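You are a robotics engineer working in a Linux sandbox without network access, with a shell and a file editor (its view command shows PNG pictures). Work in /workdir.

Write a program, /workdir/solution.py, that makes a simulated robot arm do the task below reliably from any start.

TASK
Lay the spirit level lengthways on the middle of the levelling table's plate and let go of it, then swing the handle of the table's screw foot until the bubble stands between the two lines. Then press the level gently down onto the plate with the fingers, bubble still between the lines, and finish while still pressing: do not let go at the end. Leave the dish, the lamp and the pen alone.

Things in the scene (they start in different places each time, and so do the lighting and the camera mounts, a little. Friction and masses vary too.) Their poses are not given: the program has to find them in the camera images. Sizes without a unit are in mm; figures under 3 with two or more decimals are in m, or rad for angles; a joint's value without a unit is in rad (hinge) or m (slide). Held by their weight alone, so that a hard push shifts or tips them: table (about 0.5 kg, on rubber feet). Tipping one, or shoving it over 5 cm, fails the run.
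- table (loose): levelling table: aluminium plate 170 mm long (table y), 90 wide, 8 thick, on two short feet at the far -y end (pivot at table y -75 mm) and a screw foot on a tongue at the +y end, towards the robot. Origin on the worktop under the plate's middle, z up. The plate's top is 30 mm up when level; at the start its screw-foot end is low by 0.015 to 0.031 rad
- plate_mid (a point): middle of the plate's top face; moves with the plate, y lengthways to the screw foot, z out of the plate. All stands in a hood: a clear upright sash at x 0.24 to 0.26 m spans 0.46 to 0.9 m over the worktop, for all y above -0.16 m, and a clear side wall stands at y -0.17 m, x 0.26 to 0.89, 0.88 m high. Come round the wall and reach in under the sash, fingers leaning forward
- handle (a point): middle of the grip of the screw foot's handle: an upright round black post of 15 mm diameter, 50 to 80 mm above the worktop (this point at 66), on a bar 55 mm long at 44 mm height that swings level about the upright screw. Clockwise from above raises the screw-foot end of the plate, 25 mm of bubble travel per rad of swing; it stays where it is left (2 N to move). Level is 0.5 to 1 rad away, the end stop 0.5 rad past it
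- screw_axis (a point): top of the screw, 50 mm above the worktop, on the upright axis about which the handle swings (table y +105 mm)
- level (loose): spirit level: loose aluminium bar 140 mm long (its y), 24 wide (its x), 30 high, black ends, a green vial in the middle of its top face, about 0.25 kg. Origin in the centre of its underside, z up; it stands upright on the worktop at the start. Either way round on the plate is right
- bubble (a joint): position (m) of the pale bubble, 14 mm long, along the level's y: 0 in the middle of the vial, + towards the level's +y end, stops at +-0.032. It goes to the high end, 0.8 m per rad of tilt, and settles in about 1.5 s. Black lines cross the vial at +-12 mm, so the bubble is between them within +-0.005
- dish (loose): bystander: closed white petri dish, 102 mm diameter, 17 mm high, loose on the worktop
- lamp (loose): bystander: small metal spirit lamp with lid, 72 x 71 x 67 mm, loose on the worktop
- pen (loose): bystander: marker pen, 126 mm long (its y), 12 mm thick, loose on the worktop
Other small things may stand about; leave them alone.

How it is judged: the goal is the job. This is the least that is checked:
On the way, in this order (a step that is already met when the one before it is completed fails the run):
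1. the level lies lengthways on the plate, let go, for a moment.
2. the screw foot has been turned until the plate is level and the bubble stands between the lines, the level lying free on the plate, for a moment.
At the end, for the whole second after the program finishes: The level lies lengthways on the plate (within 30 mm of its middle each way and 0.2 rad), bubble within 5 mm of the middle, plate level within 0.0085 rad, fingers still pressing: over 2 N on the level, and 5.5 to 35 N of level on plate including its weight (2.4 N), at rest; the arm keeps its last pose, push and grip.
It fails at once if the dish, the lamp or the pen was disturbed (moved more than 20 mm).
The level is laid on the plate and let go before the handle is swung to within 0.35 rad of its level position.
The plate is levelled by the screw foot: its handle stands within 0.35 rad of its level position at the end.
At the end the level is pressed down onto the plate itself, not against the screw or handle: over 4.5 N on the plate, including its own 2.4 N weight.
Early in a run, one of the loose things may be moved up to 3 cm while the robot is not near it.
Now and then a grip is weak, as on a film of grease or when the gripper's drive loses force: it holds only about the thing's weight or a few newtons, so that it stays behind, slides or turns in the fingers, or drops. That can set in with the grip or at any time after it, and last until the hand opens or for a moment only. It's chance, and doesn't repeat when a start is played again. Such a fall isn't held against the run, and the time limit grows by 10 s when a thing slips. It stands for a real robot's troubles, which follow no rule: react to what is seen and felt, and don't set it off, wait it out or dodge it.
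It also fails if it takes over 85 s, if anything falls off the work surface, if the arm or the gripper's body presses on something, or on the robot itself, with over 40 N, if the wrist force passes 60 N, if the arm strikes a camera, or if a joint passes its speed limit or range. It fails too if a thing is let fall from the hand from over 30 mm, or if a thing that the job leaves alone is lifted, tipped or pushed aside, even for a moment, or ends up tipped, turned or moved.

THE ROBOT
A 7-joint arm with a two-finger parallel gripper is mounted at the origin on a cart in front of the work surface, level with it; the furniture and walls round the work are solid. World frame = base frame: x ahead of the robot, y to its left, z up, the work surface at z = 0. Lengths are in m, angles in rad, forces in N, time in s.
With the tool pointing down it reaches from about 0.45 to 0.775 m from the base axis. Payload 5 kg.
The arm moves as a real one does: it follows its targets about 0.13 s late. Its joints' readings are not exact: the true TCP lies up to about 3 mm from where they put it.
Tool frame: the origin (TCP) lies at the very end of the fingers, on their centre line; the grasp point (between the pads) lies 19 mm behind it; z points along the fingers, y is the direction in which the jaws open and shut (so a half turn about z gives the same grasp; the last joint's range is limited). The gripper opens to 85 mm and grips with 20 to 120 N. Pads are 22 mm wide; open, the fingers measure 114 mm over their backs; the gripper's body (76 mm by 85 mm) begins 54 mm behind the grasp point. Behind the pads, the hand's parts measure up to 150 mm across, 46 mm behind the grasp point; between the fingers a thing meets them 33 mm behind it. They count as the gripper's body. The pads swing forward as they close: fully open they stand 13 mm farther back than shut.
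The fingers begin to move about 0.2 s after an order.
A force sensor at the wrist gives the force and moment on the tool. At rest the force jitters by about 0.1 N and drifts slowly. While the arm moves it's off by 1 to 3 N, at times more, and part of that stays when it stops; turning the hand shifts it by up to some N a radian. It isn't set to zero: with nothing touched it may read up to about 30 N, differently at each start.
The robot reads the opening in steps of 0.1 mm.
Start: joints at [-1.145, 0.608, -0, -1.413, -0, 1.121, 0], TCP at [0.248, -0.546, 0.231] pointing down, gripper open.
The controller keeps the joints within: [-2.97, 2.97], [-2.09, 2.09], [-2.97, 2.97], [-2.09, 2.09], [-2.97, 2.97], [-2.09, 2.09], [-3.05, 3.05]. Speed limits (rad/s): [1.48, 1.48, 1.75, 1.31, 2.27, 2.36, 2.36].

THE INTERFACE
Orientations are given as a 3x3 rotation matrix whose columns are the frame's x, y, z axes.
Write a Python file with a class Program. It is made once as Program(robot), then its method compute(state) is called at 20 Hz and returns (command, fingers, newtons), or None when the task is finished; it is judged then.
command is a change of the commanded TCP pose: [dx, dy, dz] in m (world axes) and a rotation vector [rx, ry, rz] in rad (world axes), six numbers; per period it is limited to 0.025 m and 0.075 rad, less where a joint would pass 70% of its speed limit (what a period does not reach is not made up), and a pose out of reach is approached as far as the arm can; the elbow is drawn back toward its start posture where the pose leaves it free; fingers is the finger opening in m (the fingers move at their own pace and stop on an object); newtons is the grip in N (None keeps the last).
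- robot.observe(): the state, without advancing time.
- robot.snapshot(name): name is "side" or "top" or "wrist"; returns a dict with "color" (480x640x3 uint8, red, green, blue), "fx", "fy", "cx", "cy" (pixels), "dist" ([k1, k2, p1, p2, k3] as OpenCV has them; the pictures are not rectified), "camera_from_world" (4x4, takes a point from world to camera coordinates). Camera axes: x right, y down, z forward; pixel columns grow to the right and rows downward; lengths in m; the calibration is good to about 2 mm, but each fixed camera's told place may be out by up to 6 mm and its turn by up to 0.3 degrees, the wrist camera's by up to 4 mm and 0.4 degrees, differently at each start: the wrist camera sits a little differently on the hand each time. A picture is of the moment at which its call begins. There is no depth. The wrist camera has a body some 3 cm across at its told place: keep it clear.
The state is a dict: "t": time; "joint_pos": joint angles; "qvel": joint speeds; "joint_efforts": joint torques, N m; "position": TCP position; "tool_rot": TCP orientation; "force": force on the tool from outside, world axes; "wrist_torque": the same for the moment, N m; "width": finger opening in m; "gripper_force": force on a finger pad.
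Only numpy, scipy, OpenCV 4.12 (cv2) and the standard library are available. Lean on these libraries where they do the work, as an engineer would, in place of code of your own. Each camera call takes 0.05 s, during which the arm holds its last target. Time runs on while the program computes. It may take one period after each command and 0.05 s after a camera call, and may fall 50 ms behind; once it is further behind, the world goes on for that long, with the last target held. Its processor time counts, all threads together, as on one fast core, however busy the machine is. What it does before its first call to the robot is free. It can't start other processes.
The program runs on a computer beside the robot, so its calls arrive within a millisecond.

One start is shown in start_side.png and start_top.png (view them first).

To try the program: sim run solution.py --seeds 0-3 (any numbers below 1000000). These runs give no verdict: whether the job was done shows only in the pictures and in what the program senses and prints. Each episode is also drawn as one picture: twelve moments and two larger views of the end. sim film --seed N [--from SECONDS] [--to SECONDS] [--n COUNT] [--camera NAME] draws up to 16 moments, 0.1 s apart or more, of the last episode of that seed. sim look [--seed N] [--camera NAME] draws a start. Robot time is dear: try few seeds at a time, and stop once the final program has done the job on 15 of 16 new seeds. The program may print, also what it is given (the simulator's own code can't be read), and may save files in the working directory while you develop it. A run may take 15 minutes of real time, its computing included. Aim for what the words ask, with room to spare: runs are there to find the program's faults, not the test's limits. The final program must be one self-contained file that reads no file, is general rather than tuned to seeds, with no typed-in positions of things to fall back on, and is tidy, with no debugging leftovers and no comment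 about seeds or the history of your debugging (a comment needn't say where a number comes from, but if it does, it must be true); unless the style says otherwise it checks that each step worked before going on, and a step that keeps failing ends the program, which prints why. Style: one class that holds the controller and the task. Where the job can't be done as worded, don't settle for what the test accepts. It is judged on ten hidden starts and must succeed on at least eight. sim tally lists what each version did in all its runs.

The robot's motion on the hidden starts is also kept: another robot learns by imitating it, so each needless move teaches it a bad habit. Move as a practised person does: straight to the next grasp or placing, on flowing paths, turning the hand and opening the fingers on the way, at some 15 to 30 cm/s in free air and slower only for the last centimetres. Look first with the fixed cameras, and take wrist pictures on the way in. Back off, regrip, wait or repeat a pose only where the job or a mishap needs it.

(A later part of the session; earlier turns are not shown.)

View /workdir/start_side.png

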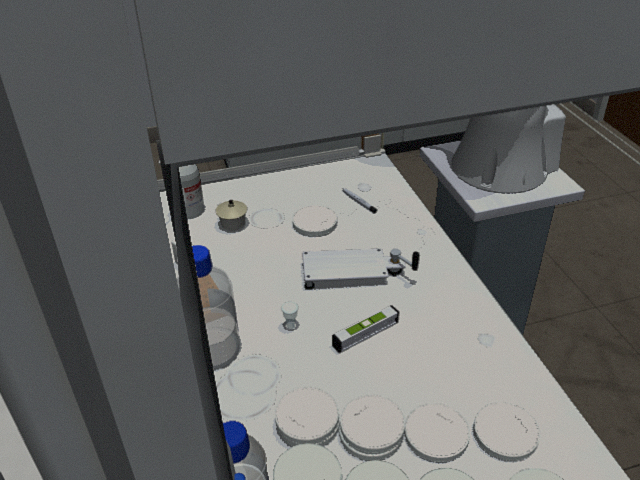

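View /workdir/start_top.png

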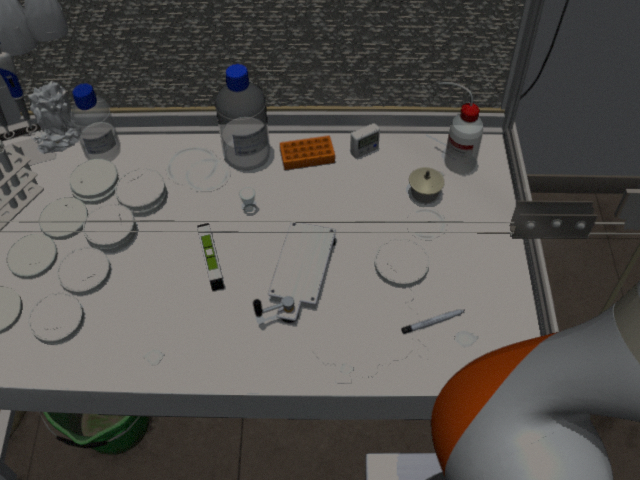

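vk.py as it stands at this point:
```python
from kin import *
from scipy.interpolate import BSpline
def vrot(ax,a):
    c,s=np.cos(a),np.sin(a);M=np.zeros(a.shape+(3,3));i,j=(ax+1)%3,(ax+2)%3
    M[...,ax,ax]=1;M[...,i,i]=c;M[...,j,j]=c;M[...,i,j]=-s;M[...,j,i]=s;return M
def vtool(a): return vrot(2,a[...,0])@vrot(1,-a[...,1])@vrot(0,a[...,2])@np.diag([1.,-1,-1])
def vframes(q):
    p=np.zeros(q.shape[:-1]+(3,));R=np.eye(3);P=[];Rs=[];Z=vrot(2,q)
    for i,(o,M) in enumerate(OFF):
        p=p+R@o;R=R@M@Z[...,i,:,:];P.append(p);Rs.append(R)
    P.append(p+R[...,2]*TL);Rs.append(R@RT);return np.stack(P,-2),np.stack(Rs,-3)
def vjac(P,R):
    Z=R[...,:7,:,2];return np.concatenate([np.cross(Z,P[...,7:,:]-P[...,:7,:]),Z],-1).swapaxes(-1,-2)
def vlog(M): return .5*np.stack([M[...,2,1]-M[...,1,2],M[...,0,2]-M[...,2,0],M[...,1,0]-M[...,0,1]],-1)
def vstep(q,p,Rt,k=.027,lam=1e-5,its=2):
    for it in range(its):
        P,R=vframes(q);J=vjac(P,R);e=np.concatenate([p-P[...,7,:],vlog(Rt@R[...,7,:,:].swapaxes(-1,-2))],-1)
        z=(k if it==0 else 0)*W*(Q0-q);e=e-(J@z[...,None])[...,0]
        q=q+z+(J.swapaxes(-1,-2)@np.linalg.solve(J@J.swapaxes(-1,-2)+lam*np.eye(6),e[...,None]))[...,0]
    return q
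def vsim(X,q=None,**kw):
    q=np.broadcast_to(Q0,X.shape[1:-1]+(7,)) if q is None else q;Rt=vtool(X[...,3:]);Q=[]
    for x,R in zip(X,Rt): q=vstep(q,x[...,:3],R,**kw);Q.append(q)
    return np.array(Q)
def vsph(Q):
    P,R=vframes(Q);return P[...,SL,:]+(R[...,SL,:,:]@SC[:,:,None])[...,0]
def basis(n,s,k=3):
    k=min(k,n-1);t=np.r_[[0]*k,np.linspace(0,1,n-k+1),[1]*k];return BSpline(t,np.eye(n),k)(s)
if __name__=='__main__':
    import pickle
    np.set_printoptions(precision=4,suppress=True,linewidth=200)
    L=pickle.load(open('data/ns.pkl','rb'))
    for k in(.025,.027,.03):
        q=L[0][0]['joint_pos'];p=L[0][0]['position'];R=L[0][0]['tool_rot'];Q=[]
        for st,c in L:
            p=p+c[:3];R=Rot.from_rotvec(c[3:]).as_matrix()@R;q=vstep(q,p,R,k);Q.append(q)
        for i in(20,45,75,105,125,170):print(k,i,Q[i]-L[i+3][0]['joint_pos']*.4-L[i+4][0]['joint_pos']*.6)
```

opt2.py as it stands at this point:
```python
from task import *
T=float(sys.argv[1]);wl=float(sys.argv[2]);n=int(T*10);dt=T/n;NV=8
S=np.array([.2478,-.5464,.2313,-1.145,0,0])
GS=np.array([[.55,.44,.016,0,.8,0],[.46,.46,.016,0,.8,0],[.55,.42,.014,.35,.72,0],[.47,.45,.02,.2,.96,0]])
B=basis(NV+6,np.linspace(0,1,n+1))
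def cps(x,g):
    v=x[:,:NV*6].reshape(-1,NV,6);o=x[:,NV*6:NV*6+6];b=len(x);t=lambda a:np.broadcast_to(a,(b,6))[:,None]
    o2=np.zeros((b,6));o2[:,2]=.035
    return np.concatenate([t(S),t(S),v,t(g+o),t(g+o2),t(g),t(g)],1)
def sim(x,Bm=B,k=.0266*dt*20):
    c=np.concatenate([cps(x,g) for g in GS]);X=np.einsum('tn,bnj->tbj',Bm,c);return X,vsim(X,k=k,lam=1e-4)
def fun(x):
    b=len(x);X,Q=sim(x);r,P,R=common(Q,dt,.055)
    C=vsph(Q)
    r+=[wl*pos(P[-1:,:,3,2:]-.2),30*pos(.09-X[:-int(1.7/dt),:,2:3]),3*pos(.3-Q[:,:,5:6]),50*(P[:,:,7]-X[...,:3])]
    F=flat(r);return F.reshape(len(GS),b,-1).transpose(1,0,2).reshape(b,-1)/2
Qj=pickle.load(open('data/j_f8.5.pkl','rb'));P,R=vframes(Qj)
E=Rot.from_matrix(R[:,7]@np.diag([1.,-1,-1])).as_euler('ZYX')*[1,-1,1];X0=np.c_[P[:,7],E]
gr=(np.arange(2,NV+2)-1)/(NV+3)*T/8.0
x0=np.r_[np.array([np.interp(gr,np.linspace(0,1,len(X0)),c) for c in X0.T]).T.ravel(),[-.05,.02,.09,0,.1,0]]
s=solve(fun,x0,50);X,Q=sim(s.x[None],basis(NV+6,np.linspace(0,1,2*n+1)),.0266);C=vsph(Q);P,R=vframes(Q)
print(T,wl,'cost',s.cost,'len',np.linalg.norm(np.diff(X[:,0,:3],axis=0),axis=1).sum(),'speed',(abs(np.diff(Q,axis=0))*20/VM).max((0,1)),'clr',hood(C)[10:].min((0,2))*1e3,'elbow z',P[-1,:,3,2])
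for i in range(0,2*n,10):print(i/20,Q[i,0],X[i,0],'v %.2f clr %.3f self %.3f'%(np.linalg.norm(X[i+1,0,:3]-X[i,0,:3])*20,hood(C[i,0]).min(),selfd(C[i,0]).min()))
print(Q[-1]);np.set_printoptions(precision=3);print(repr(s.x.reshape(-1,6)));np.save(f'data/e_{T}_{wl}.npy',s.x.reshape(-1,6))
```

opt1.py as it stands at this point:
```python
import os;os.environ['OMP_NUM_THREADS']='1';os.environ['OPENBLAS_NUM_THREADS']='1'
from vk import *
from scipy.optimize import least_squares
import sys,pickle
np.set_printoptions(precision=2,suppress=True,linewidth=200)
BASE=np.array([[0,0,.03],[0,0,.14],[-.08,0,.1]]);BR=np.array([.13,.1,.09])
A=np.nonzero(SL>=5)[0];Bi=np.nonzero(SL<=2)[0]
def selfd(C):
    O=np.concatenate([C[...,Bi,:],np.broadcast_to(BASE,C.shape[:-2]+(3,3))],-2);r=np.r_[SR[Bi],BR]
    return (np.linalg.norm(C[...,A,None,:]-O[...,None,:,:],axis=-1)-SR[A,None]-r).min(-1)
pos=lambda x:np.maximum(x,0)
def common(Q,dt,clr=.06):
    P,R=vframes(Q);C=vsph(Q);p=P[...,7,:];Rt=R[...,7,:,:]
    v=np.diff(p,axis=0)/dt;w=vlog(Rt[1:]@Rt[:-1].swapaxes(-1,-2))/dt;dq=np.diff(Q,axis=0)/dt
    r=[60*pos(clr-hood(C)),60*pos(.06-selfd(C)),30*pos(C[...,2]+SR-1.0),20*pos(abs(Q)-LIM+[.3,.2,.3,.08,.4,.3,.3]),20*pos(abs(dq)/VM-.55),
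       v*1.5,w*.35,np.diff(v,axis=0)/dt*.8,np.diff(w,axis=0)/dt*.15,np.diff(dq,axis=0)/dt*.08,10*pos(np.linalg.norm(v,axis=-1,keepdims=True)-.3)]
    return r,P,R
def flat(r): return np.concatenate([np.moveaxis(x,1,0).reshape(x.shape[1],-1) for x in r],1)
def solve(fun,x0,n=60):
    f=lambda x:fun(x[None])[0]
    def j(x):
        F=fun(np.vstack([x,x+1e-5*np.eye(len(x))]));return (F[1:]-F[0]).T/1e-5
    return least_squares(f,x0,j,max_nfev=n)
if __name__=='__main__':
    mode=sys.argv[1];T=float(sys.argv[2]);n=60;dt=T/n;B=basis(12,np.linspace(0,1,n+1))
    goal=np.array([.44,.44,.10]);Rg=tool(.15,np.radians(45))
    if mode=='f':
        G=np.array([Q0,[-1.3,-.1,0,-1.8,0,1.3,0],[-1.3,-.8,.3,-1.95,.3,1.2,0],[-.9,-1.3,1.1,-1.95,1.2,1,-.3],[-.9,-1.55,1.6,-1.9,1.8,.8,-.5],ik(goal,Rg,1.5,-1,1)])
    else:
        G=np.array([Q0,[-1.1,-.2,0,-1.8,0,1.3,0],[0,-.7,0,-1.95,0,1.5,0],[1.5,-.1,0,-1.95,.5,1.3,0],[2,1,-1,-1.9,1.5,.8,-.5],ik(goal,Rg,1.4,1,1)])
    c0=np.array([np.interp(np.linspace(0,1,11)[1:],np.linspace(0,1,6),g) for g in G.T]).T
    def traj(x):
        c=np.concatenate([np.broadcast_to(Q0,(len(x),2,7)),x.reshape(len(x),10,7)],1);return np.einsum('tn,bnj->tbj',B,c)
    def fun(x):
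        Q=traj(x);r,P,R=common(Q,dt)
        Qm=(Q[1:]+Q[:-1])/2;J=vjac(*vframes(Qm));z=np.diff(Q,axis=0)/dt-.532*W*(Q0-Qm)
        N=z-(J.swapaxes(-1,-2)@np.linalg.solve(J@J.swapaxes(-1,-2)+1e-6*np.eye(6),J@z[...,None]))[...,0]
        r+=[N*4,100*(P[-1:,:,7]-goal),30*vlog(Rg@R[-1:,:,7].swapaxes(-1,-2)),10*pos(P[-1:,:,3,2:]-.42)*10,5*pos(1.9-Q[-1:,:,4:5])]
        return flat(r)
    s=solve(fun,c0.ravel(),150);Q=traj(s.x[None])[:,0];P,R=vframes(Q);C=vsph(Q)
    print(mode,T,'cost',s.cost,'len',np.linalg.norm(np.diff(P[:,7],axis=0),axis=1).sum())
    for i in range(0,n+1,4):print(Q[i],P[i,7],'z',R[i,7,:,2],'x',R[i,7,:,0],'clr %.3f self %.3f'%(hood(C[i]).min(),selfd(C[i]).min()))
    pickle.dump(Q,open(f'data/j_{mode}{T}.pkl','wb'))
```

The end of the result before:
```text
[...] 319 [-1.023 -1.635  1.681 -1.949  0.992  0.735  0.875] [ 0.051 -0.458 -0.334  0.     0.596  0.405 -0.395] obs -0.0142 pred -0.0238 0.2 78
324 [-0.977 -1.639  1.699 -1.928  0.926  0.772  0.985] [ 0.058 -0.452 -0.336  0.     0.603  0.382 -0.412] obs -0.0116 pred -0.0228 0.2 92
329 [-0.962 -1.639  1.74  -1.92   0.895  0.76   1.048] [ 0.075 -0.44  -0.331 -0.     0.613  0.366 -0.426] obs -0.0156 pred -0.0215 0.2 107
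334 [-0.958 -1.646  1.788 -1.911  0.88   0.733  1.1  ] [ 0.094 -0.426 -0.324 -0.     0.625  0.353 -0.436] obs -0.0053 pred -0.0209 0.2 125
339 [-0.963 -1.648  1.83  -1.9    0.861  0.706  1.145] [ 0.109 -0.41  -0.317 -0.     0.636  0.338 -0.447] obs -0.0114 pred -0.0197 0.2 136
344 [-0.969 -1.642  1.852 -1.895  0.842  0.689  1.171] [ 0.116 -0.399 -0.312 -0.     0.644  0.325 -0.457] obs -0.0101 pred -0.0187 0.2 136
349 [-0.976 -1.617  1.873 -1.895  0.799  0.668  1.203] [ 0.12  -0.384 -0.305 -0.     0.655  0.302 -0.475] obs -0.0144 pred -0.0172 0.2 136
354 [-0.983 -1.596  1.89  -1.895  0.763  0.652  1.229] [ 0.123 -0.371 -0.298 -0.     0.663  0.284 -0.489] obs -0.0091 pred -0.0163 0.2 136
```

```bash
cd /workdir; cat > a5.py <<'E'
from opt1 import *
np.set_printoptions(precision=3,suppress=True,linewidth=200)
L,Ps=pickle.load(open('data/p3.pkl','rb'))
Q=np.array([l[0]['joint_pos'] for l in L]);V=np.array([l[0]['qvel'] for l in L]);t=np.array([l[0]['t'] for l in L])
X=np.array([l[2] for l in L]);P=np.array([l[0]['position'] for l in L])
A=np.vstack([np.array([X[i-k,:3]-X[i-8,:3] for k in range(1,8)]).T for i in range(8,118)]);b=np.concatenate([P[i]-X[i-8,:3] for i in range(8,118)])
from scipy.optimize import nnls
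w=nnls(A,b)[0];print(w,np.std(A@w-b))
prev=None
for i in list(range(30,len(L)-2)):
    J=jac(frames((Q[i]+Q[i+1])/2));sv=np.linalg.svd(J);n=sv[2][-1]
    if prev is not None:n*=np.sign(n@prev)
    prev=n;g=n@(W*(Q0-Q[i]))
    print(i,'%.1f/%.1f s%.3f'%(n@(Q[i+1]-Q[i])*1e3,g*26.6,sv[1][-1]),'*' if t[i+1]-t[i]>.06 else '',end=' | ' if i%5!=4 else '\n')
E
python3 a5.py
```

```text
[0.    0.    0.732 0.223 0.    0.    0.   ] 0.00018028773644615398
30 2.9/2.5 s0.248  | 31 3.4/2.7 s0.249  | 32 3.8/3.0 s0.249  | 33 3.2/3.3 s0.250  | 34 3.4/3.6 s0.251 
35 4.6/3.8 s0.252  | 36 5.5/4.1 s0.252  | 37 6.3/4.3 s0.252  | 38 6.9/4.4 s0.253  | 39 7.2/4.6 s0.253 
40 5.6/4.8 s0.253  | 41 5.7/4.9 s0.253  | 42 7.3/5.0 s0.252  | 43 8.7/5.1 s0.252  | 44 9.2/5.2 s0.252 
45 7.3/5.3 s0.251  | 46 7.4/5.4 s0.250  | 47 9.5/5.5 s0.250  | 48 11.2/5.5 s0.249  | 49 12.1/5.6 s0.249 
50 9.0/5.6 s0.248  | 51 5.5/5.7 s0.248  | 52 7.6/5.8 s0.247  | 53 12.0/6.0 s0.247  | 54 15.1/6.0 s0.247 
55 16.6/6.1 s0.247  | 56 12.9/6.2 s0.247  | 57 12.2/6.3 s0.247  | 58 9.6/6.4 s0.248  | 59 5.9/6.6 s0.248 
60 8.7/6.8 s0.249  | 61 13.4/7.1 s0.249  | 62 16.6/7.3 s0.250  | 63 18.4/7.4 s0.251  | 64 19.4/7.7 s0.252 
65 19.4/7.9 s0.253  | 66 14.7/8.1 s0.254  | 67 14.0/8.4 s0.256  | 68 16.3/8.7 s0.257  | 69 13.1/9.0 s0.258 
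70 13.0/9.4 s0.260  | 71 10.4/9.7 s0.261  | 72 5.9/10.1 s0.262  | 73 3.6/10.5 s0.264  | 74 8.2/10.9 s0.265 
75 13.9/11.3 s0.266  | 76 11.8/11.7 s0.267  | 77 6.8/12.1 s0.268  | 78 4.1/12.5 s0.268  | 79 8.2/12.9 s0.269 
80 8.3/13.3 s0.269  | 81 4.9/13.7 s0.270  | 82 2.6/14.1 s0.270  | 83 1.9/14.4 s0.270  | 84 8.0/14.9 s0.270 
85 15.7/15.3 s0.271  | 86 19.8/15.8 s0.271  | 87 15.4/16.2 s0.271  | 88 9.4/16.6 s0.271  | 89 12.3/17.0 s0.271 
90 18.5/17.5 s0.271  | 91 21.9/18.0 s0.271  | 92 16.8/18.4 s0.271  | 93 10.2/18.8 s0.271  | 94 12.4/19.3 s0.271 
95 11.2/19.8 s0.271  | 96 7.2/20.2 s0.271  | 97 11.2/20.7 s0.271  | 98 10.7/21.2 s0.270  | 99 6.3/21.6 s0.270 
100 4.0/22.1 s0.270  | 101 9.4/22.6 s0.270  | 102 9.9/23.1 s0.269  | 103 5.9/23.6 s0.269  | 104 3.0/24.1 s0.269 
105 1.5/24.5 s0.269  | 106 1.4/25.0 s0.268  | 107 8.8/25.6 s0.268  | 108 16.9/26.3 s0.268  | 109 14.5/26.9 s0.268 
110 8.3/27.4 s0.268  | 111 4.3/28.0 s0.267  | 112 3.2/28.5 s0.267  | 113 10.5/29.2 s0.267  | 114 18.8/29.9 s0.267 
115 17.0/30.5 s0.267  | 116 11.8/31.1 s0.266  | 117 8.9/31.7 s0.266  | 118 8.1/32.2 s0.266  | 119 8.5/32.8 s0.265 
120 16.1/33.6 s0.264 * | 121 8.0/34.1 s0.263  | 122 16.4/34.6 s0.262  | 123 18.4/35.1 s0.261  | 124 15.5/35.5 s0.260 
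125 13.4/35.9 s0.259  | 126 12.3/36.2 s0.257  | 127 11.8/36.6 s0.256  | 128 12.3/36.9 s0.255  | 129 18.7/37.3 s0.253 
130 32.4/37.8 s0.251 * | 131 17.4/37.8 s0.248  | 132 24.2/37.9 s0.246  | 133 21.2/37.9 s0.244  | 134 15.0/37.8 s0.242 
135 11.1/37.8 s0.239  | 136 9.1/37.7 s0.236  | 137 8.3/37.6 s0.233  | 138 8.1/37.5 s0.231  | 139 8.0/37.3 s0.228 
140 14.1/37.0 s0.223 * | 141 6.5/36.6 s0.220  | 142 13.5/36.4 s0.217  | 143 15.0/36.0 s0.214  | 144 12.6/35.5 s0.211 
145 16.2/35.0 s0.208  | 146 15.7/34.4 s0.205  | 147 11.7/33.7 s0.202  | 148 9.8/33.1 s0.199  | 149 14.1/32.5 s0.197 
150 14.8/31.8 s0.195  | 151 12.5/31.1 s0.193  | 152 11.6/30.4 s0.191  | 153 14.9/29.7 s0.189  | 154 16.1/29.0 s0.187 
155 31.1/28.2 s0.185 * | 156 11.5/27.0 s0.182  | 157 12.0/26.5 s0.181  | 158 13.0/25.9 s0.180  | 159 13.9/25.3 s0.179 
160 14.8/24.7 s0.177  | 161 16.5/24.0 s0.175  | 162 17.9/23.3 s0.174  | 163 18.4/22.5 s0.172  | 164 18.3/21.8 s0.170 
165 18.0/21.0 s0.168  | 166 17.5/20.2 s0.166  | 167 17.0/19.4 s0.165  | 168 16.5/18.6 s0.163  | 169 15.9/17.8 s0.161 
170 15.3/17.0 s0.159  | 171 14.7/16.3 s0.158  | 172 14.2/15.5 s0.156  | 173 13.6/14.8 s0.155  | 174 13.1/14.0 s0.153 
175 12.5/13.3 s0.152  | 176 11.9/12.7 s0.151  | 177 11.4/12.0 s0.150  | 178 10.9/11.4 s0.149  | 179 17.6/10.7 s0.147 *
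180 6.8/10.0 s0.146  | 181 7.6/9.6 s0.146  | 182 8.1/9.3 s0.145  | 183 8.2/8.9 s0.144  | 184 8.1/8.5 s0.144 
185 7.9/8.1 s0.143  | 186 7.6/7.8 s0.142  | 187 7.3/7.4 s0.142  | 188 7.1/7.1 s0.141  | 189 6.7/6.7 s0.141 
190 6.4/6.4 s0.140  | 191 6.1/6.1 s0.140  | 192 5.9/5.8 s0.139  | 193 5.6/5.5 s0.139  | 194 5.3/5.2 s0.138 
195 8.6/4.9 s0.138 * | 196 5.7/4.5 s0.137 * | 197 2.6/4.3 s0.137  | 198 3.2/4.2 s0.137  | 199 3.6/4.1 s0.137 
200 3.8/4.1 s0.137  | 201 3.9/4.0 s0.136  | 202 3.9/4.1 s0.136  | 203 4.0/4.1 s0.136  | 204 4.1/4.2 s0.136 
205 4.2/4.3 s0.136  | 206 4.3/4.4 s0.135  | 207 4.4/4.5 s0.135  | 208 4.4/4.6 s0.135  | 209 4.5/4.7 s0.135 
210 7.8/4.8 s0.134 * | 211 3.2/4.9 s0.134  | 212 3.7/4.9 s0.133  | 213 4.1/4.9 s0.133  | 214 4.4/4.9 s0.132 
215 4.4/4.8 s0.131  | 216 4.4/4.7 s0.130  | 217 4.3/4.6 s0.129  | 218 4.1/4.5 s0.127  | 219 3.9/4.4 s0.125 
220 3.8/4.3 s0.122  | 221 3.4/4.2 s0.119  | 222 5.2/4.3 s0.115 * | 223 1.7/4.2 s0.111  | 224 1.6/4.5 s0.109 
225 1.7/4.8 s0.105  | 226 1.7/5.3 s0.102  | 227 2.7/5.9 s0.099  | 228 2.8/6.6 s0.096  | 229 2.0/7.5 s0.094 
230 1.7/8.4 s0.092  | 231 3.4/9.2 s0.090  | 232 5.7/9.9 s0.089  | 233 6.9/10.5 s0.087  | 234 5.7/10.9 s0.086 
235 5.5/11.2 s0.085  | 236 4.4/11.4 s0.085  | 237 2.7/11.5 s0.084  | 238 3.9/11.5 s0.083  | 239 5.7/11.5 s0.083 
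240 7.3/11.3 s0.081 * | 241 1.4/11.0 s0.081  | 242 0.7/10.8 s0.080  | 243 0.3/10.7 s0.080  | 244 0.2/10.5 s0.080 
245 0.3/10.4 s0.080  | 246 2.3/10.2 s0.079  | 247 4.6/10.0 s0.079  | 248 5.7/9.7 s0.078  | 249 4.6/9.4 s0.077 
250 4.3/9.2 s0.076  | 251 5.5/8.9 s0.075 * | 252 2.8/8.7 s0.075  | 253 2.5/8.5 s0.074  | 254 1.5/8.5 s0.074 
255 0.8/8.4 s0.074  | 256 0.4/8.4 s0.074  | 257 0.2/8.4 s0.074  | 258 0.1/8.3 s0.074  | 259 0.2/8.3 s0.074 
260 1.9/8.3 s0.074  | 261 3.7/8.2 s0.073  | 262 3.1/8.0 s0.073  | 263 2.0/7.8 s0.072  | 264 2.7/7.7 s0.072 
265 3.9/7.6 s0.071  | 266 3.2/7.4 s0.071  | 267 3.4/7.2 s0.070  | 268 4.0/7.0 s0.070  | 269 3.1/6.9 s0.069 
270 1.8/6.7 s0.069  | 271 1.0/6.6 s0.069  | 272 0.7/6.5 s0.069  | 273 1.8/6.4 s0.068  | 274 1.8/6.3 s0.068 
275 1.1/6.2 s0.068  | 276 0.6/6.1 s0.068  | 277 0.3/6.1 s0.067  | 278 0.1/6.1 s0.067  | 279 0.1/6.1 s0.067 
280 0.0/6.1 s0.067  | 281 0.0/6.1 s0.067  | 282 0.0/6.1 s0.067  | 283 -0.0/6.1 s0.067  | 284 0.0/6.1 s0.067 
285 -0.4/6.1 s0.067  | 286 -0.1/6.1 s0.068  | 287 0.0/6.1 s0.068  | 288 -0.0/6.1 s0.068  | 289 0.0/6.1 s0.068 
290 -0.0/6.1 s0.068  | 291 -0.0/6.1 s0.068  | 292 0.0/6.1 s0.068 * | 293 0.0/6.1 s0.068  | 294 -0.0/6.1 s0.068 
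295 -0.1/6.2 s0.068  | 296 0.1/6.5 s0.068  | 297 0.1/7.0 s0.068  | 298 1.8/7.7 s0.069  | 299 4.0/8.6 s0.069 
300 5.6/9.8 s0.070  | 301 4.7/11.3 s0.071  | 302 3.0/12.9 s0.073  | 303 4.4/15.2 s0.078 * | 304 1.7/17.0 s0.084 
305 4.8/18.1 s0.088  | 306 5.3/19.2 s0.094  | 307 3.6/20.2 s0.101  | 308 2.9/21.1 s0.109  | 309 6.4/22.0 s0.118 
310 6.7/22.6 s0.127  | 311 4.7/23.1 s0.136  | 312 8.1/23.6 s0.145  | 313 24.0/24.1 s0.157 * | 314 11.5/24.3 s0.167 
315 9.9/24.3 s0.173  | 316 11.3/24.4 s0.179  | 317 15.0/24.4 s0.185  | 318 17.5/24.4 s0.190  | 319 18.3/24.3 s0.195 
320 14.0/24.1 s0.199  | 321 13.0/24.0 s0.203  | 322 11.0/23.8 s0.205  | 323 21.5/23.7 s0.208 * | 324 11.4/23.5 s0.210 
325 14.5/23.3 s0.211  | 326 12.1/23.1 s0.211  | 327 8.5/22.9 s0.212  | 328 10.5/22.8 s0.212  | 329 14.3/22.6 s0.212 
330 16.7/22.4 s0.212  | 331 17.5/22.1 s0.212  | 332 13.9/21.7 s0.212  | 333 14.8/21.5 s0.212 * | 334 4.1/21.2 s0.211 
335 3.9/21.1 s0.211  | 336 4.6/21.1 s0.211  | 337 8.4/21.0 s0.210  | 338 12.9/20.8 s0.210  | 339 15.2/20.6 s0.210 
340 13.0/20.3 s0.210  | 341 9.7/20.0 s0.210  | 342 7.7/19.8 s0.210  | 343 6.7/19.7 s0.210  | 344 6.5/19.5 s0.210 
345 9.5/19.4 s0.210  | 346 12.7/19.2 s0.210  | 347 11.8/18.9 s0.210  | 348 12.4/18.7 s0.211  | 349 14.2/18.4 s0.211 
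350 15.3/18.1 s0.212  | 351 15.5/17.8 s0.212  | 352 12.8/17.5 s0.213  | 353 9.4/17.2 s0.213  | 354 7.6/17.0 s0.213 
355 9.1/16.9 s0.213  | 356 9.3/16.7 s0.214  | 357 10.2/16.5 s0.214  | 358 9.5/16.3 s0.215  | 359 7.9/16.1 s0.215 
360 9.0/15.9 s0.215  |
```

```bash
cd /workdir; python3 - <<'E'
s=open('vk.py').read()
a=s.index('def vstep');b=s.index('def vsim')
s=s[:a]+'''def vstep(q,p,Rt,k=.02,cap=.01,lam=1e-5,its=2):
    for it in range(its):
        P,R=vframes(q);J=vjac(P,R);e=np.concatenate([p-P[...,7,:],vlog(Rt@R[...,7,:,:].swapaxes(-1,-2))],-1)
        Ji=np.linalg.solve(J@J.swapaxes(-1,-2)+lam*np.eye(6),J).swapaxes(-1,-2);dq=(Ji@e[...,None])[...,0]
        if it==0:
            n=np.linalg.svd(J)[2][...,-1,:];s=k*(n*W*(Q0-q)).sum(-1)/(n*n*W).sum(-1)
            dq=dq+n*(s/(1+(s/cap)**4)**.25)[...,None]
        q=q+dq
    return q
'''+s[b:s.index("if __name__")]
open('vk.py','w').write(s)
E
cat > a6.py <<'E'
from opt1 import *
from scipy.optimize import nnls
L=pickle.load(open('data/ns.pkl','rb'))
X=np.cumsum([c[:3] for s,c in L],0)+L[0][0]['position'];P=np.array([s['position'] for s,c in L])
A=np.vstack([np.array([X[i-k]-X[i-10] for k in range(1,10)]).T for i in range(10,170)]);b=np.concatenate([P[i]-X[i-10] for i in range(10,170)])
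w=nnls(A,b)[0];print(w,np.std(A@w-b))
q=Q0;R=L[0][0]['tool_rot'];Q=[]
for x,(st,c) in zip(X,L):
    R=Rot.from_rotvec(c[3:]).as_matrix()@R;q=vstep(q,x,R,cap=.02);Q.append(q)
print(np.array([Q[i]-L[i+3][0]['joint_pos'] for i in (20,45,75,105,125,170)]))
L,Ps=pickle.load(open('data/p3.pkl','rb'));X=np.array([l[2] for l in L]);Qm=np.array([l[0]['joint_pos'] for l in L])
for cap in(.007,.01,.012,.015):
    Q=vsim(X[:,None],cap=cap)[:,0];print(cap,'q2err',(Q[:-3]-Qm[3:])[::15,1],'\n   q3err',(Q[:-3]-Qm[3:])[::15,2])
E
python3 a6.py
```

```text
[0.02 0.25 0.34 0.21 0.1  0.05 0.02 0.01 0.  ] 0.00011755859187804563
[[-0.   -0.    0.    0.   -0.    0.   -0.02]
 [ 0.   -0.   -0.01  0.    0.   -0.   -0.  ]
 [-0.    0.   -0.01 -0.    0.    0.    0.02]
 [-0.   -0.    0.01 -0.   -0.   -0.    0.  ]
 [ 0.01 -0.    0.   -0.   -0.02  0.    0.01]
 [-0.   -0.    0.   -0.   -0.    0.    0.  ]]
0.007 q2err [ 0.   -0.01 -0.01 -0.01 -0.01 -0.03 -0.06 -0.09 -0.15 -0.27 -0.32 -0.37 -0.42 -0.42 -0.4  -0.44 -0.42 -0.38 -0.33 -0.27 -0.22 -0.11 -0.14 -0.14] 
   q3err [-0.    0.   -0.   -0.    0.01 -0.03 -0.1  -0.15 -0.22 -0.29 -0.31 -0.37 -0.4  -0.38 -0.36 -0.32 -0.29 -0.26 -0.23 -0.19 -0.16 -0.08 -0.1  -0.11]
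0.01 q2err [ 0.   -0.01 -0.01 -0.01 -0.01 -0.02 -0.03 -0.02 -0.03 -0.09 -0.11 -0.16 -0.17 -0.15 -0.11 -0.08 -0.04  0.    0.03  0.05  0.06  0.02 -0.01 -0.  ] 
   q3err [-0.    0.   -0.   -0.01  0.   -0.01 -0.02 -0.02 -0.04 -0.08 -0.09 -0.14 -0.15 -0.13 -0.09 -0.06 -0.03  0.    0.02  0.04  0.04  0.01 -0.   -0.  ]
0.012 q2err [ 0.   -0.01 -0.01 -0.01 -0.01 -0.01 -0.    0.03  0.05  0.04  0.04 -0.01 -0.02 -0.01 -0.    0.01  0.04  0.06  0.06  0.07  0.07  0.03  0.01  0.03] 
   q3err [-0.    0.   -0.   -0.01 -0.    0.01  0.02  0.06  0.07  0.04  0.03 -0.   -0.02 -0.01 -0.    0.01  0.03  0.05  0.05  0.06  0.05  0.02  0.02  0.02]
0.015 q2err [ 0.   -0.01 -0.01 -0.01 -0.01  0.    0.03  0.11  0.19  0.24  0.27  0.17  0.09  0.04  0.02  0.02  0.05  0.07  0.07  0.08  0.08  0.04  0.04  0.06] 
   q3err [-0.    0.   -0.   -0.02 -0.    0.03  0.08  0.17  0.21  0.2   0.21  0.15  0.07  0.03  0.02  0.02  0.04  0.05  0.05  0.06  0.05  0.03  0.03  0.05]
```

```bash
cd /workdir; python3 - <<'E'
s=open('opt2.py').read()
s=s.replace("GS=np.array([[.55,.44,.016,0,.8,0],[.46,.46,.016,0,.8,0],[.55,.42,.014,.35,.72,0],[.47,.45,.02,.2,.96,0]])",
"GS=np.array([[.55,.44,.016,0,.8,0],[.46,.46,.016,0,.8,0],[.55,.42,.014,.35,.72,0],[.47,.45,.018,.3,.87,0],[.5,.44,.016,.17,.8,0]]);CAP=np.array([.015,.015,.015,.0095,.0095])")
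s=s.replace("def sim(x,Bm=B,k=.0266*dt*20):","def sim(x,Bm=B,k=dt*20):").replace("vsim(X,k=k,lam=1e-4)","vsim(X,k=.02*k,cap=np.repeat(CAP,len(x))*k,lam=1e-4)").replace(",.0266)",",1)")
s=s.replace("s=solve(fun,x0,50)","x0=np.load('data/e_9.0_5.0.npy').ravel();s=solve(fun,x0,40)").replace("data/e_{T}","data/f_{T}")
s=s.replace("r+=[wl","r+=[X[...,5:]*.4,wl").replace("Q[i,0],X[i,0]","Q[i,0],Q[i,4,1].round(2),X[i,0]")
open('opt2.py','w').write(s)
s=open('opt1.py').read().replace("[.3,.2,.3,.08,.4,.3,.3]","[.3,.12,.3,.07,.4,.3,.3]");open('opt1.py','w').write(s)
E
rm log_*; for a in "8.5 3" "8.5 8" "9.5 3" "7.5 3"; do python3 opt2.py $a > "log_${a// /_}" & done; wait; cat log_*
```

```text
7.5 3.0 cost 13.592091937987055 len 1.535026014794156 speed [0.48 0.45 0.3  0.48 0.38 0.32 0.56] clr [53.82 53.82 52.63 53.82 53.82] elbow z [0.42 0.4  0.38 0.2  0.25]
0.0 [-1.15  0.61 -0.   -1.41  0.    1.12 -0.  ] 0.61 [ 0.25 -0.55  0.23 -1.15  0.    0.  ] v 0.02 clr 0.025 self 0.245
0.5 [-1.32  0.38  0.06 -1.65  0.16  1.06 -0.23] 0.38 [ 0.2  -0.49  0.28 -1.12  0.09  0.15] v 0.27 clr 0.083 self 0.245
1.0 [-1.42  0.06  0.07 -1.86  0.25  1.13 -0.41] 0.06 [ 0.16 -0.4   0.35 -1.05  0.16  0.19] v 0.23 clr 0.114 self 0.234
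1.5 [-1.37 -0.24  0.09 -1.97  0.14  1.27 -0.33] -0.24 [ 0.14 -0.31  0.41 -0.99  0.16  0.06] v 0.23 clr 0.082 self 0.207
2.0 [-1.28 -0.54  0.09 -2.01  0.11  1.48 -0.28] -0.54 [ 0.12 -0.21  0.47 -0.91  0.2   0.01] v 0.23 clr 0.056 self 0.143
2.5 [-1.13 -0.82  0.16 -2.02  0.13  1.65 -0.15] -0.83 [ 0.13 -0.1   0.5  -0.82  0.28 -0.04] v 0.22 clr 0.057 self 0.103
3.0 [-0.98 -1.08  0.31 -2.02  0.22  1.74  0.02] -1.1 [ 0.14  0.01  0.51 -0.69  0.42 -0.09] v 0.22 clr 0.055 self 0.075
3.5 [-0.85 -1.32  0.51 -2.02  0.37  1.75  0.22] -1.37 [ 0.15  0.12  0.48 -0.55  0.59 -0.13] v 0.23 clr 0.056 self 0.061
4.0 [-0.76 -1.52  0.74 -2.02  0.56  1.69  0.43] -1.61 [ 0.16  0.21  0.42 -0.44  0.72 -0.15] v 0.23 clr 0.058 self 0.082
4.5 [-0.69 -1.66  0.99 -2.02  0.76  1.55  0.62] -1.81 [ 0.18  0.29  0.33 -0.34  0.82 -0.14] v 0.24 clr 0.068 self 0.126
5.0 [-0.7  -1.71  1.25 -2.02  0.95  1.3   0.69] -1.93 [ 0.23  0.35  0.24 -0.22  0.86 -0.11] v 0.23 clr 0.057 self 0.198
5.5 [-0.85 -1.66  1.48 -1.97  1.11  1.01  0.63] -1.94 [ 0.31  0.39  0.17 -0.12  0.83 -0.1 ] v 0.24 clr 0.088 self 0.207
6.0 [-1.12 -1.6   1.66 -1.8   1.17  0.82  0.55] -1.9 [ 0.41  0.41  0.11 -0.1   0.78 -0.1 ] v 0.22 clr 0.063 self 0.240
6.5 [-1.34 -1.53  1.81 -1.68  1.22  0.6   0.41] -1.87 [ 0.5   0.43  0.07 -0.05  0.77 -0.06] v 0.15 clr 0.090 self 0.236
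7.0 [-1.48 -1.46  1.98 -1.63  1.29  0.37  0.23] -1.86 [ 0.54  0.44  0.04 -0.01  0.8  -0.01] v 0.07 clr 0.086 self 0.232
[[-1.53 -1.44  2.07 -1.61  1.26  0.28  0.22]
 [-1.31 -1.47  2.02 -1.71  1.18  0.34  0.44]
 [-1.56 -1.52  1.93 -1.76  2.18  0.65 -0.9 ]
 [-1.18 -1.96  1.68 -1.89  2.24  0.76 -0.36]
 [-1.29 -1.84  1.69 -1.79  2.01  0.73 -0.2 ]]
array([[ 0.167, -0.46 ,  0.316, -1.099,  0.175,  0.339],
       [ 0.14 , -0.341,  0.391, -1.002,  0.151,  0.05 ],
       [ 0.114, -0.199,  0.477, -0.916,  0.191,  0.011],
       [ 0.132, -0.05 ,  0.517, -0.78 ,  0.317, -0.059],
       [ 0.145,  0.102,  0.497, -0.569,  0.57 , -0.126],
       [ 0.155,  0.235,  0.409, -0.411,  0.756, -0.16 ],
       [ 0.198,  0.329,  0.28 , -0.292,  0.877, -0.12 ],
       [ 0.298,  0.388,  0.169, -0.091,  0.854, -0.095],
       [-0.106, -0.019,  0.07 , -0.109, -0.058, -0.123]])
8.5 3.0 cost 13.041361543958702 len 1.5442507712007276 speed [0.45 0.4  0.3  0.44 0.36 0.3  0.56] clr [54.18 54.2  52.87 54.2  54.2 ] elbow z [0.43 0.42 0.38 0.2  0.25]
0.0 [-1.15  0.61 -0.   -1.41  0.    1.12 -0.  ] 0.61 [ 0.25 -0.55  0.23 -1.15  0.    0.  ] v 0.02 clr 0.025 self 0.245
0.5 [-1.32  0.41  0.07 -1.62  0.17  1.06 -0.23] 0.41 [ 0.21 -0.5   0.27 -1.11  0.09  0.16] v 0.24 clr 0.081 self 0.245
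1.0 [-1.48  0.13  0.08 -1.83  0.31  1.13 -0.5 ] 0.13 [ 0.16 -0.42  0.34 -1.05  0.17  0.25] v 0.20 clr 0.112 self 0.239
1.5 [-1.43 -0.14  0.1  -1.94  0.2   1.21 -0.43] -0.14 [ 0.14 -0.35  0.39 -0.98  0.18  0.12] v 0.19 clr 0.111 self 0.219
2.0 [-1.36 -0.39  0.1  -2.    0.15  1.37 -0.38] -0.39 [ 0.13 -0.26  0.44 -0.91  0.19  0.04] v 0.20 clr 0.058 self 0.173
2.5 [-1.25 -0.65  0.09 -2.02  0.15  1.54 -0.31] -0.65 [ 0.12 -0.17  0.48 -0.85  0.24  0.02] v 0.20 clr 0.058 self 0.126
3.0 [-1.1  -0.89  0.17 -2.02  0.17  1.68 -0.17] -0.89 [ 0.13 -0.07  0.51 -0.76  0.32 -0.02] v 0.20 clr 0.055 self 0.101
3.5 [-0.96 -1.12  0.31 -2.02  0.26  1.74  0.01] -1.14 [ 0.14  0.03  0.51 -0.65  0.46 -0.07] v 0.20 clr 0.056 self 0.075
4.0 [-0.84 -1.33  0.49 -2.02  0.39  1.74  0.2 ] -1.38 [ 0.15  0.12  0.48 -0.53  0.6  -0.1 ] v 0.20 clr 0.056 self 0.065
4.5 [-0.75 -1.5   0.7  -2.02  0.55  1.69  0.4 ] -1.6 [ 0.16  0.21  0.43 -0.44  0.72 -0.12] v 0.21 clr 0.055 self 0.082
5.0 [-0.69 -1.63  0.93 -2.02  0.72  1.58  0.59] -1.78 [ 0.17  0.28  0.35 -0.37  0.81 -0.11] v 0.21 clr 0.073 self 0.116
5.5 [-0.68 -1.69  1.17 -2.02  0.89  1.38  0.71] -1.9 [ 0.21  0.33  0.27 -0.29  0.85 -0.08] v 0.21 clr 0.055 self 0.176
6.0 [-0.76 -1.66  1.4  -2.    1.04  1.11  0.7 ] -1.95 [ 0.27  0.38  0.2  -0.2   0.84 -0.06] v 0.21 clr 0.080 self 0.199
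6.5 [-0.96 -1.6   1.59 -1.9   1.13  0.88  0.62] -1.93 [ 0.36  0.4   0.14 -0.15  0.8  -0.06] v 0.21 clr 0.065 self 0.226
7.0 [-1.2  -1.53  1.75 -1.76  1.16  0.7   0.54] -1.89 [ 0.44  0.42  0.09 -0.11  0.77 -0.06] v 0.18 clr 0.076 self 0.238
7.5 [-1.39 -1.47  1.9  -1.67  1.2   0.48  0.38] -1.87 [ 0.51  0.43  0.06 -0.05  0.78 -0.03] v 0.12 clr 0.088 self 0.234
8.0 [-1.51 -1.41  2.05 -1.62  1.21  0.3   0.26] -1.86 [ 0.55  0.44  0.03 -0.01  0.8  -0.  ] v 0.06 clr 0.077 self 0.232
[[-1.56 -1.4   2.12 -1.61  1.15  0.23  0.29]
 [-1.33 -1.43  2.07 -1.71  1.08  0.29  0.51]
 [-1.56 -1.52  1.93 -1.76  2.18  0.64 -0.91]
 [-1.18 -1.95  1.68 -1.89  2.24  0.75 -0.37]
 [-1.29 -1.84  1.7  -1.79  2.01  0.72 -0.21]]
array([[ 0.156, -0.456,  0.323, -1.084,  0.204,  0.412],
       [ 0.142, -0.343,  0.391, -0.967,  0.168,  0.049],
       [ 0.118, -0.207,  0.475, -0.88 ,  0.207,  0.036],
       [ 0.135, -0.057,  0.519, -0.753,  0.322, -0.032],
       [ 0.148,  0.099,  0.504, -0.555,  0.573, -0.099],
       [ 0.153,  0.235,  0.419, -0.407,  0.765, -0.14 ],
       [ 0.195,  0.332,  0.285, -0.325,  0.87 , -0.081],
       [ 0.294,  0.391,  0.17 , -0.144,  0.844, -0.052],
       [-0.11 , -0.018,  0.068, -0.14 , -0.055, -0.076]])
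8.5 8.0 cost 13.92826263798808 len 1.5568826682449437 speed [0.43 0.4  0.29 0.44 0.35 0.3  0.56] clr [54.1  54.12 52.35 54.13 54.11] elbow z [0.42 0.41 0.38 0.21 0.25]
0.0 [-1.15  0.61 -0.   -1.41  0.    1.12 -0.  ] 0.61 [ 0.25 -0.55  0.23 -1.15  0.    0.  ] v 0.02 clr 0.025 self 0.245
0.5 [-1.32  0.41  0.07 -1.63  0.16  1.05 -0.23] 0.41 [ 0.21 -0.5   0.27 -1.11  0.09  0.16] v 0.24 clr 0.081 self 0.245
1.0 [-1.47  0.13  0.08 -1.83  0.31  1.12 -0.5 ] 0.13 [ 0.16 -0.43  0.34 -1.04  0.18  0.24] v 0.19 clr 0.112 self 0.239
1.5 [-1.42 -0.13  0.1  -1.94  0.2   1.2  -0.44] -0.13 [ 0.15 -0.35  0.39 -0.96  0.19  0.11] v 0.18 clr 0.111 self 0.219
2.0 [-1.36 -0.38  0.09 -2.    0.16  1.35 -0.42] -0.38 [ 0.13 -0.27  0.44 -0.88  0.21  0.05] v 0.20 clr 0.058 self 0.176
2.5 [-1.25 -0.63  0.07 -2.02  0.16  1.53 -0.38] -0.63 [ 0.13 -0.18  0.48 -0.8   0.25  0.03] v 0.20 clr 0.059 self 0.129
3.0 [-1.1  -0.88  0.13 -2.02  0.19  1.67 -0.24] -0.88 [ 0.13 -0.08  0.51 -0.7   0.33 -0.01] v 0.21 clr 0.056 self 0.103
3.5 [-0.96 -1.11  0.28 -2.02  0.28  1.73 -0.07] -1.13 [ 0.14  0.02  0.51 -0.58  0.45 -0.06] v 0.21 clr 0.056 self 0.080
4.0 [-0.85 -1.32  0.47 -2.02  0.42  1.74  0.13] -1.37 [ 0.15  0.12  0.48 -0.46  0.59 -0.11] v 0.21 clr 0.055 self 0.070
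4.5 [-0.76 -1.5   0.69 -2.02  0.58  1.69  0.33] -1.59 [ 0.16  0.22  0.43 -0.36  0.7  -0.14] v 0.22 clr 0.056 self 0.089
5.0 [-0.69 -1.62  0.92 -2.02  0.76  1.57  0.52] -1.77 [ 0.17  0.29  0.35 -0.28  0.78 -0.13] v 0.22 clr 0.073 self 0.123
5.5 [-0.68 -1.68  1.17 -2.02  0.93  1.37  0.63] -1.89 [ 0.21  0.35  0.27 -0.19  0.81 -0.11] v 0.21 clr 0.054 self 0.184
6.0 [-0.77 -1.65  1.4  -2.    1.09  1.11  0.59] -1.93 [ 0.27  0.39  0.19 -0.1   0.79 -0.1 ] v 0.21 clr 0.085 self 0.198
6.5 [-0.97 -1.58  1.6  -1.92  1.21  0.86  0.5 ] -1.92 [ 0.35  0.41  0.13 -0.06  0.76 -0.08] v 0.21 clr 0.066 self 0.221
7.0 [-1.2  -1.53  1.76 -1.79  1.26  0.67  0.4 ] -1.89 [ 0.44  0.43  0.08 -0.05  0.75 -0.05] v 0.18 clr 0.077 self 0.237
7.5 [-1.38 -1.48  1.88 -1.69  1.3   0.49  0.28] -1.88 [ 0.51  0.44  0.06 -0.02  0.77 -0.02] v 0.12 clr 0.094 self 0.234
8.0 [-1.49 -1.45  2.   -1.63  1.31  0.35  0.2 ] -1.87 [ 0.54  0.44  0.03 -0.    0.8  -0.  ] v 0.06 clr 0.086 self 0.232
[[-1.53 -1.44  2.07 -1.61  1.26  0.28  0.22]
 [-1.31 -1.46  2.03 -1.71  1.16  0.33  0.45]
 [-1.56 -1.53  1.92 -1.76  2.18  0.65 -0.89]
 [-1.18 -1.95  1.68 -1.89  2.24  0.75 -0.37]
 [-1.29 -1.84  1.69 -1.79  2.01  0.72 -0.2 ]]
array([[ 0.158, -0.456,  0.324, -1.082,  0.21 ,  0.406],
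       [ 0.147, -0.346,  0.391, -0.947,  0.177,  0.036],
       [ 0.12 , -0.214,  0.473, -0.835,  0.22 ,  0.051],
       [ 0.135, -0.062,  0.522, -0.696,  0.33 , -0.013],
       [ 0.151,  0.101,  0.508, -0.487,  0.565, -0.098],
       [ 0.157,  0.245,  0.418, -0.323,  0.742, -0.158],
       [ 0.191,  0.345,  0.281, -0.221,  0.832, -0.113],
       [ 0.292,  0.404,  0.162, -0.04 ,  0.784, -0.093],
       [-0.114, -0.011,  0.06 , -0.064, -0.073, -0.059]])
9.5 3.0 cost 12.749622455103923 len 1.5575852907356855 speed [0.43 0.37 0.3  0.41 0.36 0.29 0.55] clr [54.25 54.42 53.13 54.43 54.35] elbow z [0.44 0.43 0.38 0.21 0.25]
0.0 [-1.15  0.61 -0.   -1.41  0.    1.12 -0.  ] 0.61 [ 0.25 -0.55  0.23 -1.15  0.    0.  ] v 0.02 clr 0.025 self 0.245
0.5 [-1.32  0.43  0.07 -1.61  0.16  1.06 -0.23] 0.43 [ 0.21 -0.51  0.27 -1.11  0.08  0.16] v 0.22 clr 0.079 self 0.245
1.0 [-1.53  0.17  0.1  -1.81  0.37  1.13 -0.58] 0.17 [ 0.16 -0.44  0.33 -1.03  0.19  0.3 ] v 0.19 clr 0.114 self 0.243
1.5 [-1.5  -0.07  0.1  -1.92  0.28  1.19 -0.55] -0.07 [ 0.14 -0.37  0.38 -0.95  0.21  0.18] v 0.16 clr 0.118 self 0.223
2.0 [-1.43 -0.3   0.12 -1.99  0.19  1.29 -0.48] -0.3 [ 0.14 -0.3   0.42 -0.88  0.21  0.07] v 0.17 clr 0.072 self 0.192
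2.5 [-1.33 -0.52  0.07 -2.01  0.18  1.45 -0.46] -0.52 [ 0.13 -0.22  0.46 -0.81  0.24  0.05] v 0.18 clr 0.056 self 0.149
3.0 [-1.2  -0.74  0.08 -2.02  0.19  1.6  -0.37] -0.74 [ 0.13 -0.14  0.5  -0.75  0.29  0.03] v 0.18 clr 0.058 self 0.116
3.5 [-1.07 -0.95  0.16 -2.02  0.22  1.69 -0.21] -0.96 [ 0.14 -0.05  0.51 -0.67  0.37 -0.01] v 0.18 clr 0.055 self 0.101
4.0 [-0.94 -1.15  0.3  -2.02  0.31  1.73 -0.03] -1.18 [ 0.15  0.04  0.51 -0.57  0.49 -0.05] v 0.18 clr 0.056 self 0.078
4.5 [-0.83 -1.34  0.47 -2.02  0.42  1.73  0.16] -1.39 [ 0.15  0.13  0.49 -0.48  0.62 -0.09] v 0.18 clr 0.055 self 0.072
5.0 [-0.75 -1.49  0.66 -2.02  0.55  1.68  0.36] -1.59 [ 0.16  0.21  0.44 -0.4   0.73 -0.11] v 0.19 clr 0.055 self 0.087
5.5 [-0.69 -1.61  0.88 -2.02  0.7   1.59  0.55] -1.76 [ 0.17  0.27  0.37 -0.35  0.8  -0.1 ] v 0.19 clr 0.068 self 0.113
6.0 [-0.66 -1.66  1.1  -2.02  0.85  1.43  0.68] -1.88 [ 0.2   0.33  0.3  -0.3   0.84 -0.07] v 0.19 clr 0.060 self 0.162
6.5 [-0.71 -1.65  1.32 -2.01  0.99  1.2   0.71] -1.94 [ 0.25  0.37  0.23 -0.23  0.83 -0.05] v 0.19 clr 0.062 self 0.198
7.0 [-0.85 -1.59  1.52 -1.96  1.09  0.95  0.66] -1.94 [ 0.31  0.4   0.16 -0.17  0.81 -0.04] v 0.19 clr 0.084 self 0.209
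7.5 [-1.06 -1.53  1.69 -1.85  1.14  0.76  0.59] -1.92 [ 0.39  0.42  0.11 -0.14  0.78 -0.03] v 0.18 clr 0.062 self 0.235
8.0 [-1.27 -1.48  1.83 -1.74  1.15  0.58  0.49] -1.89 [ 0.46  0.43  0.08 -0.1   0.77 -0.03] v 0.15 clr 0.082 self 0.236
8.5 [-1.43 -1.42  1.97 -1.67  1.16  0.39  0.36] -1.87 [ 0.52  0.44  0.05 -0.04  0.79 -0.01] v 0.10 clr 0.081 self 0.233
9.0 [-1.54 -1.38  2.09 -1.62  1.13  0.26  0.3 ] -1.86 [ 0.55  0.44  0.03 -0.    0.8  -0.  ] v 0.05 clr 0.070 self 0.231
[[-1.57 -1.37  2.15 -1.61  1.06  0.21  0.35]
 [-1.34 -1.4   2.1  -1.71  0.99  0.27  0.57]
 [-1.56 -1.52  1.93 -1.76  2.18  0.64 -0.91]
 [-1.18 -1.94  1.69 -1.89  2.24  0.74 -0.37]
 [-1.3  -1.83  1.7  -1.79  2.    0.71 -0.21]]
array([[ 0.144, -0.449,  0.332, -1.059,  0.237,  0.487],
       [ 0.145, -0.34 ,  0.394, -0.906,  0.191,  0.032],
       [ 0.122, -0.208,  0.477, -0.806,  0.233,  0.063],
       [ 0.138, -0.058,  0.522, -0.686,  0.342, -0.008],
       [ 0.152,  0.101,  0.511, -0.504,  0.584, -0.079],
       [ 0.154,  0.241,  0.426, -0.368,  0.774, -0.127],
       [ 0.191,  0.339,  0.288, -0.313,  0.858, -0.061],
       [ 0.291,  0.4  ,  0.17 , -0.15 ,  0.817, -0.028],
       [-0.116, -0.012,  0.066, -0.145, -0.052, -0.041]])
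```

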